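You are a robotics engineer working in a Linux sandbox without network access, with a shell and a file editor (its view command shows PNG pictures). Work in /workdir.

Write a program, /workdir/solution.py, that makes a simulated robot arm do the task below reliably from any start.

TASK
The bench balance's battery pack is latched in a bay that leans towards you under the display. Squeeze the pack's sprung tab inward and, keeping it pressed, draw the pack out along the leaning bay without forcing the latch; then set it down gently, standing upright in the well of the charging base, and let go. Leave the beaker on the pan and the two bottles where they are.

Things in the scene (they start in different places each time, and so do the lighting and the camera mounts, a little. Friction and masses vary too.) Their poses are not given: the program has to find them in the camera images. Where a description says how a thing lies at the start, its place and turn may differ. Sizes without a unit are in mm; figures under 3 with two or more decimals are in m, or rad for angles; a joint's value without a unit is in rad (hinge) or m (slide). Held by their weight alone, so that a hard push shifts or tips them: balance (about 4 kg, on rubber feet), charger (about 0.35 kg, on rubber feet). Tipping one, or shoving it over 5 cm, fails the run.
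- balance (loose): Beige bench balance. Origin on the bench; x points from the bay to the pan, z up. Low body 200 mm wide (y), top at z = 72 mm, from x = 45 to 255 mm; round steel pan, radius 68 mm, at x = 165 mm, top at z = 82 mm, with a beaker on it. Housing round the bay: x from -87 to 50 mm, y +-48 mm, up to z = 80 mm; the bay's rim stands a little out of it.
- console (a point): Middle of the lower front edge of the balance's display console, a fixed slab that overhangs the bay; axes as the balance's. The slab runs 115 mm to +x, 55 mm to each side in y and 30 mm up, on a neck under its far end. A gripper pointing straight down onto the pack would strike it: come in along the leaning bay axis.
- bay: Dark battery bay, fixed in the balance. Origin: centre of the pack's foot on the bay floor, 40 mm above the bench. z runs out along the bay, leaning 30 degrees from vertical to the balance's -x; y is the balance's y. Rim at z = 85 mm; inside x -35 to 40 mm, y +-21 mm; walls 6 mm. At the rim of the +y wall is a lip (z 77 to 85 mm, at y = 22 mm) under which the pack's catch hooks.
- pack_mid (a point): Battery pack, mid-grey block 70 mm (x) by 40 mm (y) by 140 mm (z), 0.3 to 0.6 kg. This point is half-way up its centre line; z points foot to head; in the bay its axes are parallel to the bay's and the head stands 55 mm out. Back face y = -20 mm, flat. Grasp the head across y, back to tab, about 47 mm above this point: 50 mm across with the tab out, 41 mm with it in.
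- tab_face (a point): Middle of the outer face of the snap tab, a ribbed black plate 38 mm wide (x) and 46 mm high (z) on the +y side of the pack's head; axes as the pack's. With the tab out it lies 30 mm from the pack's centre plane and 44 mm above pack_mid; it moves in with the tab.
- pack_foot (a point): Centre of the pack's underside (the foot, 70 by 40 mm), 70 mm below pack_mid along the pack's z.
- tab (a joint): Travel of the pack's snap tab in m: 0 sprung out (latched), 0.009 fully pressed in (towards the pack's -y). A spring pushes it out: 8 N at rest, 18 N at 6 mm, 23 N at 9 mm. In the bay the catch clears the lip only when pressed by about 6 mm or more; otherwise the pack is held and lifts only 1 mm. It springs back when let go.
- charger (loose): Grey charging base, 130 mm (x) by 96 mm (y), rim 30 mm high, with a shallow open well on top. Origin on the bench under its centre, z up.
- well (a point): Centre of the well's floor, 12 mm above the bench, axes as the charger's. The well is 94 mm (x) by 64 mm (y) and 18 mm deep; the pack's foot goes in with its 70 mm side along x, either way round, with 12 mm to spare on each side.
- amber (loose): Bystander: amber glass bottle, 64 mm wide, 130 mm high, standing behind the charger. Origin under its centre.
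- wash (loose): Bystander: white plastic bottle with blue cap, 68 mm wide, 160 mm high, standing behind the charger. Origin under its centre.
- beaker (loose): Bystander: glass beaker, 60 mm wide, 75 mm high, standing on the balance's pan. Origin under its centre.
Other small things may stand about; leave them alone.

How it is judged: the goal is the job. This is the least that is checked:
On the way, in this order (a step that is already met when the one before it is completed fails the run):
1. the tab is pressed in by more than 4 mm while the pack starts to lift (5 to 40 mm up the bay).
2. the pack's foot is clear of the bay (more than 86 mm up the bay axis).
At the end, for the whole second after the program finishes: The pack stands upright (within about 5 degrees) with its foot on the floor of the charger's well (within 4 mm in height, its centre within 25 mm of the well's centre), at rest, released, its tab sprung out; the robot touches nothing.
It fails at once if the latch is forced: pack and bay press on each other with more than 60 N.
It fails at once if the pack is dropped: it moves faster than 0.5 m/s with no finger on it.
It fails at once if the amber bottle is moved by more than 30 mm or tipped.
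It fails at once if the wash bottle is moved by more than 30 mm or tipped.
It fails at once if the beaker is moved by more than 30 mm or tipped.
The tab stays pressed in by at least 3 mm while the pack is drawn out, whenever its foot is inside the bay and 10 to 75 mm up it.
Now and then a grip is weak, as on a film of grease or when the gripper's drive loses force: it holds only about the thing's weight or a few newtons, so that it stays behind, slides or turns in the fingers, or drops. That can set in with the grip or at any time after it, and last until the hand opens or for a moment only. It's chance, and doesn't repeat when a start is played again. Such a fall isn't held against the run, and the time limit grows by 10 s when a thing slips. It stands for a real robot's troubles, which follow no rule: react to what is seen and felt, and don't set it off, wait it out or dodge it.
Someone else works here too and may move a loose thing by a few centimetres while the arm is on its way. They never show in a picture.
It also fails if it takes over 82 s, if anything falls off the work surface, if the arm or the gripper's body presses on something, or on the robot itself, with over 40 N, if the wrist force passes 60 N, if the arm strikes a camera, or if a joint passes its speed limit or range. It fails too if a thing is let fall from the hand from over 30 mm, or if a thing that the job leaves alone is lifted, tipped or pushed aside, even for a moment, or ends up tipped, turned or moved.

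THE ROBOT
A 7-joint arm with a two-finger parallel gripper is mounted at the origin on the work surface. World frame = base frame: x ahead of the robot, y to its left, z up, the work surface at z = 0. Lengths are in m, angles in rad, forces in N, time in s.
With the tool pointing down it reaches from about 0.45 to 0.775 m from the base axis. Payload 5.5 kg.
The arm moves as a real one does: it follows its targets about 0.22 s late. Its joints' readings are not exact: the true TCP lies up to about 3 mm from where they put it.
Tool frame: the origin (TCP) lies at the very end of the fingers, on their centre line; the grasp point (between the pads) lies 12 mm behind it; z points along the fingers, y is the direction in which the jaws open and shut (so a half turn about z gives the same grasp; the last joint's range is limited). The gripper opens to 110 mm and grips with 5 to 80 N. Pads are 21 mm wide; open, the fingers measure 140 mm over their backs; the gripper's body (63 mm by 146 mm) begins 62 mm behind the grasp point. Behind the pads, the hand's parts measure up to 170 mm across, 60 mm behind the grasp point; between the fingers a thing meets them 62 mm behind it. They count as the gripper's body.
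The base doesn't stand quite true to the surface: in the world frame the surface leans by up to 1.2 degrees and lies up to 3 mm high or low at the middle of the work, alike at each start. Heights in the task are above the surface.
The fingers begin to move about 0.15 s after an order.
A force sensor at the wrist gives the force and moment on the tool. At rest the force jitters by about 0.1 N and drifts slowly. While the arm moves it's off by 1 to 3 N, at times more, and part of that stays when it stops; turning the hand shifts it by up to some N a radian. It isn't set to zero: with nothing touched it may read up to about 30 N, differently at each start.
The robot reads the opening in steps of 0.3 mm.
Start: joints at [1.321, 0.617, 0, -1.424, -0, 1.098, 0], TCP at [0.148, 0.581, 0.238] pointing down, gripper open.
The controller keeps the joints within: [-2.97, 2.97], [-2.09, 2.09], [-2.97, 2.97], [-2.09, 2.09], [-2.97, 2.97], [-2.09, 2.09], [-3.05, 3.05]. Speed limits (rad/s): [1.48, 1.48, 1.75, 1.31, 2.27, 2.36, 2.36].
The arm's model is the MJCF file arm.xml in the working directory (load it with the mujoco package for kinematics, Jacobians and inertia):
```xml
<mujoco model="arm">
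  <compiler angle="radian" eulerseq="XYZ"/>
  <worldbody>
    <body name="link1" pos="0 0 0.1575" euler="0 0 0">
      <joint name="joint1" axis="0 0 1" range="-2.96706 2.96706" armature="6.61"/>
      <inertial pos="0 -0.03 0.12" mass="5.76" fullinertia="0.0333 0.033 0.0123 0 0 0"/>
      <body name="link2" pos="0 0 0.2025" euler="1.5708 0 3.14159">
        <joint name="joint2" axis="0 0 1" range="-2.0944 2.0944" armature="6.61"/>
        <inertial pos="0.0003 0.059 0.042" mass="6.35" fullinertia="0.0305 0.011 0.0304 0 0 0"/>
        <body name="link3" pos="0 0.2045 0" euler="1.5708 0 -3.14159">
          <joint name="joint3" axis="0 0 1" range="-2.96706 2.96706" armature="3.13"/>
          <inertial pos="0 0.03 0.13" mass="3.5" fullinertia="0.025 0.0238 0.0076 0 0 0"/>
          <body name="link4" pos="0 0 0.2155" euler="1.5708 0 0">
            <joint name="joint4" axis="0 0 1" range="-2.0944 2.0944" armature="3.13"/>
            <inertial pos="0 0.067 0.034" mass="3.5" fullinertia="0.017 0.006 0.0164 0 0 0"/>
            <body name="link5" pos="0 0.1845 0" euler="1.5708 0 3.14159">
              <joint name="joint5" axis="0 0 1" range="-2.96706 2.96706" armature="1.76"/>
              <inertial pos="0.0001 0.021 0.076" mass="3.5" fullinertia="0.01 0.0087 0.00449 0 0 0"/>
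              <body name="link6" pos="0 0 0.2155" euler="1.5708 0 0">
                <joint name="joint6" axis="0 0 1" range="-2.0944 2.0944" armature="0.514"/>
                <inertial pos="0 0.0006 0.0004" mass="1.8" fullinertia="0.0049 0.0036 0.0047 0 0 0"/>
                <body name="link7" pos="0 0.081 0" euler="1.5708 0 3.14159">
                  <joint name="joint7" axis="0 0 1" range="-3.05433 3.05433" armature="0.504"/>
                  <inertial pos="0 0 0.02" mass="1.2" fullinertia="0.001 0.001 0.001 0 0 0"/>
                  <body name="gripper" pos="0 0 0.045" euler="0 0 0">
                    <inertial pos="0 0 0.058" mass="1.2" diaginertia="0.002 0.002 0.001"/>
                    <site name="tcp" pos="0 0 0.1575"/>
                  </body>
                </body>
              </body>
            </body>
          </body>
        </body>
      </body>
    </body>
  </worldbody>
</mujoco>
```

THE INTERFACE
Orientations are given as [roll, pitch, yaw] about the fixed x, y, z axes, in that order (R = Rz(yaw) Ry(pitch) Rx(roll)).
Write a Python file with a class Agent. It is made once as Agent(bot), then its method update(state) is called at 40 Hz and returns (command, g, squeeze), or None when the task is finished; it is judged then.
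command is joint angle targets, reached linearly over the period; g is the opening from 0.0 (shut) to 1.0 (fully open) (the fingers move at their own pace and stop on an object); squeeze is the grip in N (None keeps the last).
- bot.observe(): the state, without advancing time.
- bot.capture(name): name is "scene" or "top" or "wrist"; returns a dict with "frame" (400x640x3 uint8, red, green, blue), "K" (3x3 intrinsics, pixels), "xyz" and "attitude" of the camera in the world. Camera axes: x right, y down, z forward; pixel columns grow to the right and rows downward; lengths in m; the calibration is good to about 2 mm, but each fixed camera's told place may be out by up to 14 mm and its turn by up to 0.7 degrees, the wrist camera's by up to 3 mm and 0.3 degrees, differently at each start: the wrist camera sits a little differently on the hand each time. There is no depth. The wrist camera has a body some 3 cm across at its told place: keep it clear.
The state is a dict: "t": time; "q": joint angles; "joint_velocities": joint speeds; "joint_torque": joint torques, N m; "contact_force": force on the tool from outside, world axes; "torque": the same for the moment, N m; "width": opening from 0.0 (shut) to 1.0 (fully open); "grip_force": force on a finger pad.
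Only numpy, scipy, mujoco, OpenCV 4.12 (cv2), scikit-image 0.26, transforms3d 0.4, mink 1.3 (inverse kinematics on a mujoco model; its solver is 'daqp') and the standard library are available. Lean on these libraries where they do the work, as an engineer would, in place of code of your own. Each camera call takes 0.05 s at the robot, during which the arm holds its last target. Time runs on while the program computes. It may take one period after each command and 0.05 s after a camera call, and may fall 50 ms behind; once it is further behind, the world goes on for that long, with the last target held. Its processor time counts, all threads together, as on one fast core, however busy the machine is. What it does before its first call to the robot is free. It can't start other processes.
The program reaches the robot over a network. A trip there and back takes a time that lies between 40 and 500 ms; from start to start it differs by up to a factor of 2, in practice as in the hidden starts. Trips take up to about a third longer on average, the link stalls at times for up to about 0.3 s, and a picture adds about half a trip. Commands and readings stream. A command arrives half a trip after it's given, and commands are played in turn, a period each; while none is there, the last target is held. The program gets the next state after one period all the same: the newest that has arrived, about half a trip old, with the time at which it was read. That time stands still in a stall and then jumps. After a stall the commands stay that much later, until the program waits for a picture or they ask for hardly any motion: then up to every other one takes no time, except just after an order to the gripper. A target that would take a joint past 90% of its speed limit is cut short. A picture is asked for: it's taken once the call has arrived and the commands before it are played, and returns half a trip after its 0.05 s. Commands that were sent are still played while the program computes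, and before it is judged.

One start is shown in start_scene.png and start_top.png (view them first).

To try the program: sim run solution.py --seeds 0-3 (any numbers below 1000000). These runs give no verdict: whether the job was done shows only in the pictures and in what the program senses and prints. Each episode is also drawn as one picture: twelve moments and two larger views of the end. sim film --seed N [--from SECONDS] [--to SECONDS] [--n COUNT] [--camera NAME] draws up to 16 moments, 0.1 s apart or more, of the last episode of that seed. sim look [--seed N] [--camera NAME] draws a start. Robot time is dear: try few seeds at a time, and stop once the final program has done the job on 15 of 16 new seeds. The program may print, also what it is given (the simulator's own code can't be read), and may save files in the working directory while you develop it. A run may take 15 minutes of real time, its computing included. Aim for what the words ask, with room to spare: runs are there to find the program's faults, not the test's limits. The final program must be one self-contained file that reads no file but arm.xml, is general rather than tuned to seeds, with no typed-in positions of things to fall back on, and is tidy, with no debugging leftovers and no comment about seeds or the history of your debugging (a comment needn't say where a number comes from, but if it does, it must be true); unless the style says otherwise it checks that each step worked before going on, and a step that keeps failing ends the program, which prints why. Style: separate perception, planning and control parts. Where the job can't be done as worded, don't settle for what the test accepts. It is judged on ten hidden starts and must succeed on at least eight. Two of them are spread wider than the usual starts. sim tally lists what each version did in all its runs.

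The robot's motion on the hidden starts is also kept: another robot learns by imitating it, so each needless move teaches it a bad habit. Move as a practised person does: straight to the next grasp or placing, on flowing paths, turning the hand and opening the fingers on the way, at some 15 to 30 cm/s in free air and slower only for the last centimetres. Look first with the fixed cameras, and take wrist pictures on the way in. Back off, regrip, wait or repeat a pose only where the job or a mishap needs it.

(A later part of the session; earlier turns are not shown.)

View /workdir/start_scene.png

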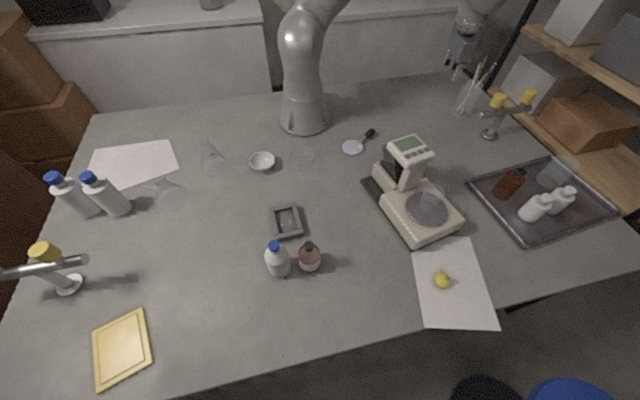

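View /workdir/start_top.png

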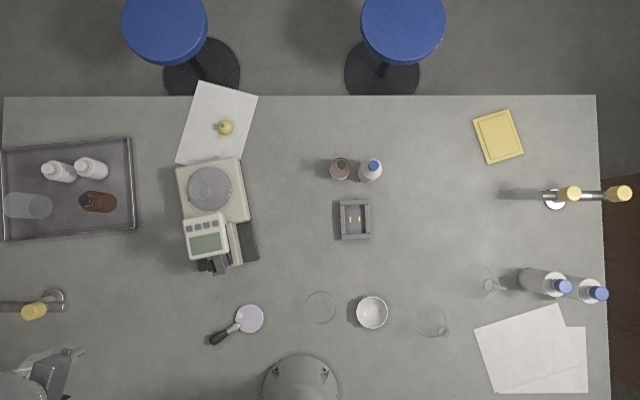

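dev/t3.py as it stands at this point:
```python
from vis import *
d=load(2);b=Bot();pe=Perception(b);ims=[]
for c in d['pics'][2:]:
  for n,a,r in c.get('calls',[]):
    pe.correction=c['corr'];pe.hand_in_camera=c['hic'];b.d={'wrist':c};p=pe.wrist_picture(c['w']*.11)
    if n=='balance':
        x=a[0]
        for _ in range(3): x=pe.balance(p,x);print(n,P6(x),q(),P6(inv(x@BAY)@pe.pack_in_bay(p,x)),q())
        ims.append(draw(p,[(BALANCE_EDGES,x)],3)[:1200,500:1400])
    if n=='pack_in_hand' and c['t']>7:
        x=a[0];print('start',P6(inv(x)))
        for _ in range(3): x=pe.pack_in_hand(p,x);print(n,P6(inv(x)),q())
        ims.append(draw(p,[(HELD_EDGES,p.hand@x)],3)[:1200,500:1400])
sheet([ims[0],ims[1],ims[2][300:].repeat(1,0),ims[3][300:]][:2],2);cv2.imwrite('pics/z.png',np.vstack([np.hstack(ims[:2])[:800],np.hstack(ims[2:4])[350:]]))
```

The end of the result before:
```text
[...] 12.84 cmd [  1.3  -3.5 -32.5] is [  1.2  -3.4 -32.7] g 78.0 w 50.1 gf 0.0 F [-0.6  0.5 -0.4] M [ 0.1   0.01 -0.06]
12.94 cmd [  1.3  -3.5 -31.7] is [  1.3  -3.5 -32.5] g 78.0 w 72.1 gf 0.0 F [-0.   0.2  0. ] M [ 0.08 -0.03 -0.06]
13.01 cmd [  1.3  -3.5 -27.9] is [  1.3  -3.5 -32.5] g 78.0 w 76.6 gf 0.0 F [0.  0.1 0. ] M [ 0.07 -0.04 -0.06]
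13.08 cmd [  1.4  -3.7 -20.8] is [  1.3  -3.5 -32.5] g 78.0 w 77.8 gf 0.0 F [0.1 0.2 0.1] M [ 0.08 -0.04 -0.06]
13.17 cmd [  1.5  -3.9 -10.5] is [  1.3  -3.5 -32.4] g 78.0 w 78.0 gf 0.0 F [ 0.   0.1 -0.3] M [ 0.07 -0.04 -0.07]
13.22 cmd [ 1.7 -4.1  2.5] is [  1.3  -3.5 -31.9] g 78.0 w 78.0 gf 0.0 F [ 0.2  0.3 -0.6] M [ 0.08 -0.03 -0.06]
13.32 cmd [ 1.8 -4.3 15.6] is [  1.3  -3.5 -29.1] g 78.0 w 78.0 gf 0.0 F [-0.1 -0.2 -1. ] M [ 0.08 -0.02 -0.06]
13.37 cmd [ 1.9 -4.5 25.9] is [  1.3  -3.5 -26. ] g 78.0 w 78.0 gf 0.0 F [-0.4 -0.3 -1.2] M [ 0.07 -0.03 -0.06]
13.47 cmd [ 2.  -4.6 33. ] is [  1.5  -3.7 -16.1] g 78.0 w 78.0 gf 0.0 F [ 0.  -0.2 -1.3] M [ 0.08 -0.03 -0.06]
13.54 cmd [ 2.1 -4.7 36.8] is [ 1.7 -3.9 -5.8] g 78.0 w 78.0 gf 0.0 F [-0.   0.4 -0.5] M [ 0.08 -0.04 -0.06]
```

```bash
cd /workdir && awk 'length>120{print FNR}' solution.py; md5sum solution.py; sim run solution.py --seeds 200-205
```

```text
49b6396ec79dfb91c3413488e84b7592  solution.py
seed 200: ran (14.59 s, 0.29 s of it while the program computed)
  peaks (forces smoothed over 0.04 s; joint_speed as a share of its limit): {'wrist_N': 15.1, 'joint_speed': 0.59}
  printed:
    The pack stands in the charger's well.
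seed 201: ran (15.04 s, 0.2 s of it while the program computed)
  peaks (forces smoothed over 0.04 s; joint_speed as a share of its limit): {'wrist_N': 12.76, 'joint_speed': 0.59}
  printed:
    The pack stands in the charger's well.
seed 202: ran (14.43 s, 0.19 s of it while the program computed)
  peaks (forces smoothed over 0.04 s; joint_speed as a share of its limit): {'wrist_N': 20.69, 'joint_speed': 0.42}
  printed:
    The pack stands in the charger's well.
seed 203: ran (14.8 s, 0.2 s of it while the program computed)
  peaks (forces smoothed over 0.04 s; joint_speed as a share of its limit): {'wrist_N': 15.08, 'joint_speed': 0.59}
  printed:
    The pack stands in the charger's well.
seed 204: ran (15.57 s, 0.16 s of it while the program computed)
  peaks (forces smoothed over 0.04 s; joint_speed as a share of its limit): {'wrist_N': 14.11, 'joint_speed': 0.57}
  printed:
    The pack stands in the charger's well.
seed 205: ran (15.26 s, 0.18 s of it while the program computed)
  peaks (forces smoothed over 0.04 s; joint_speed as a share of its limit): {'wrist_N': 13.35, 'joint_speed': 0.59}
  printed:
    The pack stands in the charger's well.
seed 200 drawn, picture: /workdir/pics/film_56_200.png
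seed 201 drawn, picture: /workdir/pics/film_56_201.png
seed 202 drawn, picture: /workdir/pics/film_56_202.png
seed 203 drawn, picture: /workdir/pics/film_56_203.png
seed 204 drawn, picture: /workdir/pics/film_56_204.png
seed 205 drawn, picture: /workdir/pics/film_56_205.png
6 run
```

```bash
cd /workdir && cat > dev/ends.py <<'E'
import cv2,sys,glob,os,numpy as np
ims=[]
for s in sys.argv[1:]:
    f=max(glob.glob(f'pics/film_*_{s}.png'),key=os.path.getmtime);im=cv2.imread(f)
    a=np.hstack([im[675:],np.vstack([im[:225,:300],im[450:675,900:]])]);a=cv2.resize(a,None,fx=.65,fy=.65,interpolation=cv2.INTER_AREA);cv2.putText(a,s,(5,45),0,.9,(0,0,255),2);ims.append(a)
ims+=[ims[0]*0]*(len(ims)%2);cv2.imwrite('pics/z.png',np.vstack([np.hstack(ims[k:k+2]) for k in range(0,len(ims),2)]))
E
python dev/ends.py 200 201 202 203 204 205
```

View /workdir/pics/z.png

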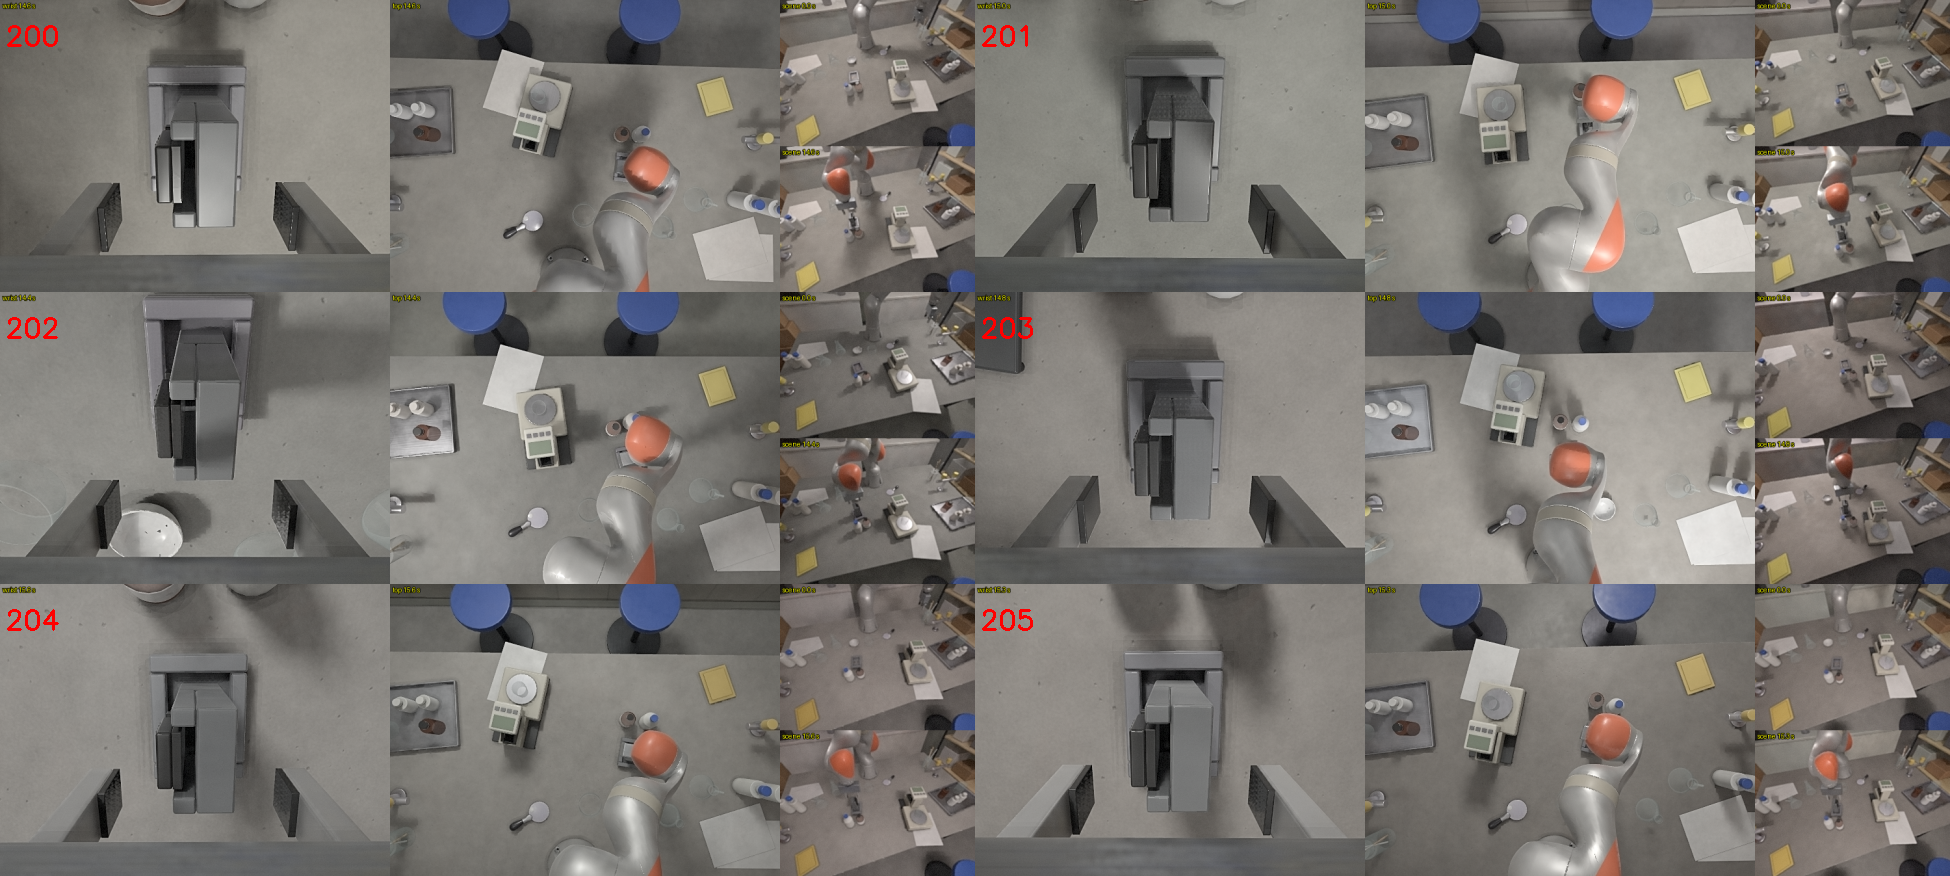

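```bash
cd /workdir && sim run solution.py --seeds 206-210 | grep -v drawn; python dev/ends.py 206 207 208 209 210
```

View /workdir/pics/z.png

```text
seed 206: ran (15.82 s, 0.36 s of it while the program computed)
  peaks (forces smoothed over 0.04 s; joint_speed as a share of its limit): {'wrist_N': 13.71, 'joint_speed': 0.56}
  printed:
    The pack stands in the charger's well.
seed 207: ran (13.45 s, 0.27 s of it while the program computed)
  peaks (forces smoothed over 0.04 s; joint_speed as a share of its limit): {'wrist_N': 13.83, 'joint_speed': 0.53}
  printed:
    The pack stands in the charger's well.
seed 208: ran (14.51 s, 0.17 s of it while the program computed)
  peaks (forces smoothed over 0.04 s; joint_speed as a share of its limit): {'wrist_N': 14.81, 'joint_speed': 0.57}
  printed:
    The pack stands in the charger's well.
seed 209: ran (16.8 s, 0.21 s of it while the program computed)
  peaks (forces smoothed over 0.04 s; joint_speed as a share of its limit): {'wrist_N': 15.88, 'joint_speed': 0.6}
  printed:
    The pack stands in the charger's well.
seed 210: ran (17.41 s, 0.26 s of it while the program computed)
  peaks (forces smoothed over 0.04 s; joint_speed as a share of its limit): {'wrist_N': 12.94, 'joint_speed': 0.57}
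  printed:
    The pack stands in the charger's well.
5 run
```

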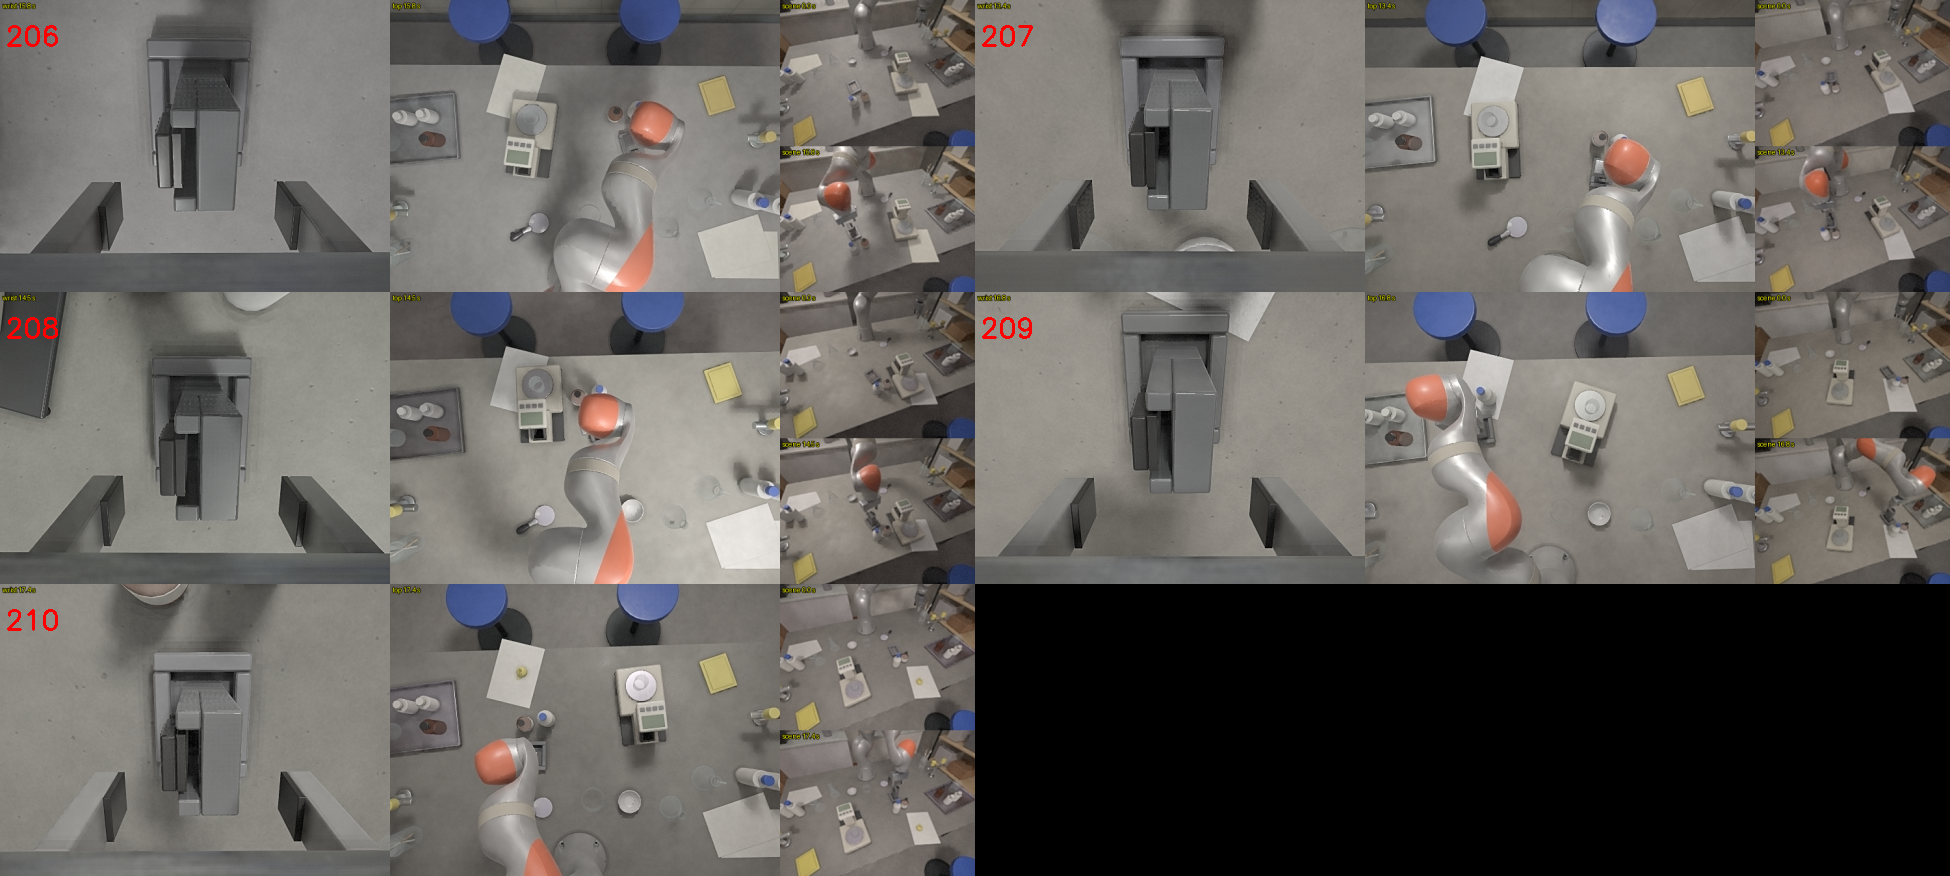

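```bash
cd /workdir && sim run solution.py --seeds 211-215 | grep -v drawn; python dev/ends.py 211 212 213 214 215; sim tally | tail -7; md5sum solution.py
```

View /workdir/pics/z.png

```text
seed 211: ran (15.77 s, 0.42 s of it while the program computed)
  peaks (forces smoothed over 0.04 s; joint_speed as a share of its limit): {'wrist_N': 20.17, 'joint_speed': 0.57}
  printed:
    The pack stands in the charger's well.
seed 212: ran (17.32 s, 0.26 s of it while the program computed)
  peaks (forces smoothed over 0.04 s; joint_speed as a share of its limit): {'wrist_N': 9.91, 'joint_speed': 0.59}
  printed:
    The pack stands in the charger's well.
seed 213: ran (15.22 s, 0.3 s of it while the program computed)
  peaks (forces smoothed over 0.04 s; joint_speed as a share of its limit): {'wrist_N': 13.29, 'joint_speed': 0.52}
  printed:
    The pack stands in the charger's well.
seed 214: ran (13.38 s, 0.22 s of it while the program computed)
  peaks (forces smoothed over 0.04 s; joint_speed as a share of its limit): {'wrist_N': 15.37, 'joint_speed': 0.41}
  printed:
    The pack stands in the charger's well.
seed 215: ran (14.38 s, 0.25 s of it while the program computed)
  peaks (forces smoothed over 0.04 s; joint_speed as a share of its limit): {'wrist_N': 12.37, 'joint_speed': 0.59}
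  printed:
    The pack stands in the charger's well.
5 run
version 10, dev/logged.py: 3 runs, on seeds 2,23-24; peak wrist force 23 N, highest fall 90 mm, largest shift of a thing to be left alone 0 mm
version 11, dev/logged.py: 3 runs, on seeds 20,23-24; peak wrist force 23 N, highest fall 87 mm, largest shift of a thing to be left alone 0 mm
version 12, solution.py: 4 runs, on seeds 100-103; peak wrist force 25 N, highest fall 0 mm, largest shift of a thing to be left alone 0 mm
version 13, dev/logged.py: 1 runs, on seeds 102; peak wrist force 25 N, highest fall 0 mm, largest shift of a thing to be left alone 0 mm
version 14, solution.py: 4 runs, on seeds 101,104-106; peak wrist force 26 N, highest fall 0 mm, largest shift of a thing to be left alone 0 mm
version 15, dev/logged.py: 1 runs, on seeds 104; peak wrist force 15 N, highest fall 0 mm, largest shift of a thing to be left alone 0 mm
version 16, solution.py as it stands: 16 runs, on seeds 200-215; peak wrist force 21 N, highest fall 0 mm, largest shift of a thing to be left alone 0 mm
49b6396ec79dfb91c3413488e84b7592  solution.py
```

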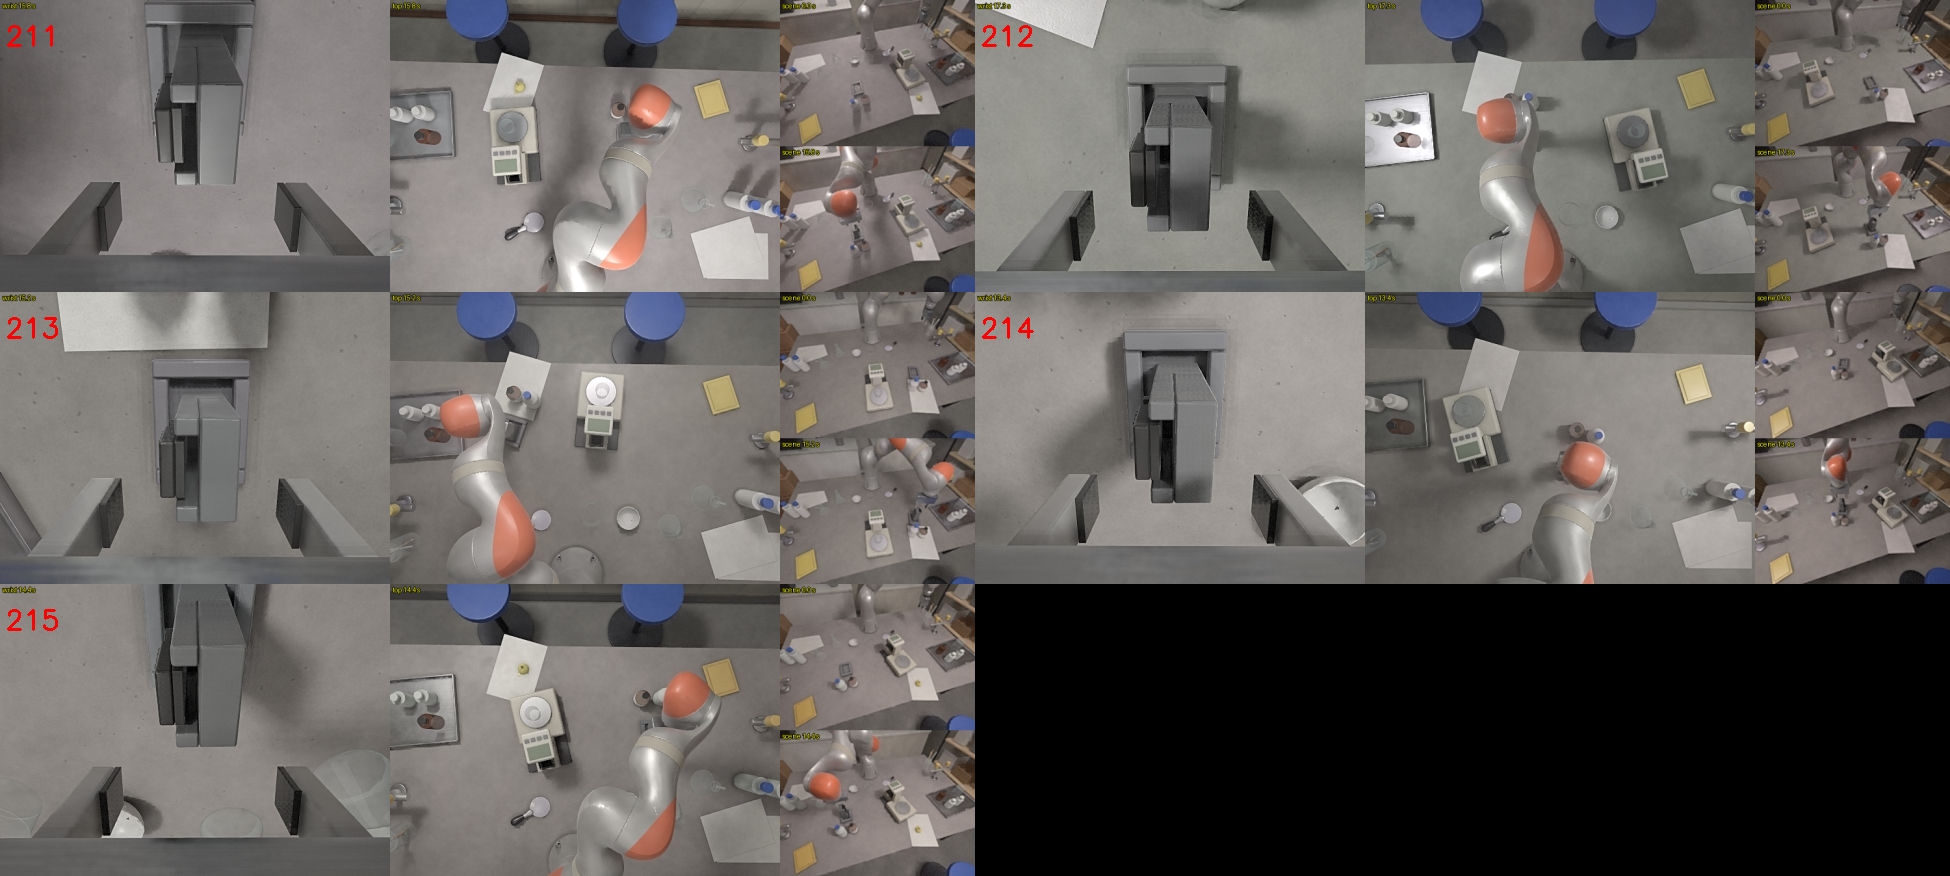

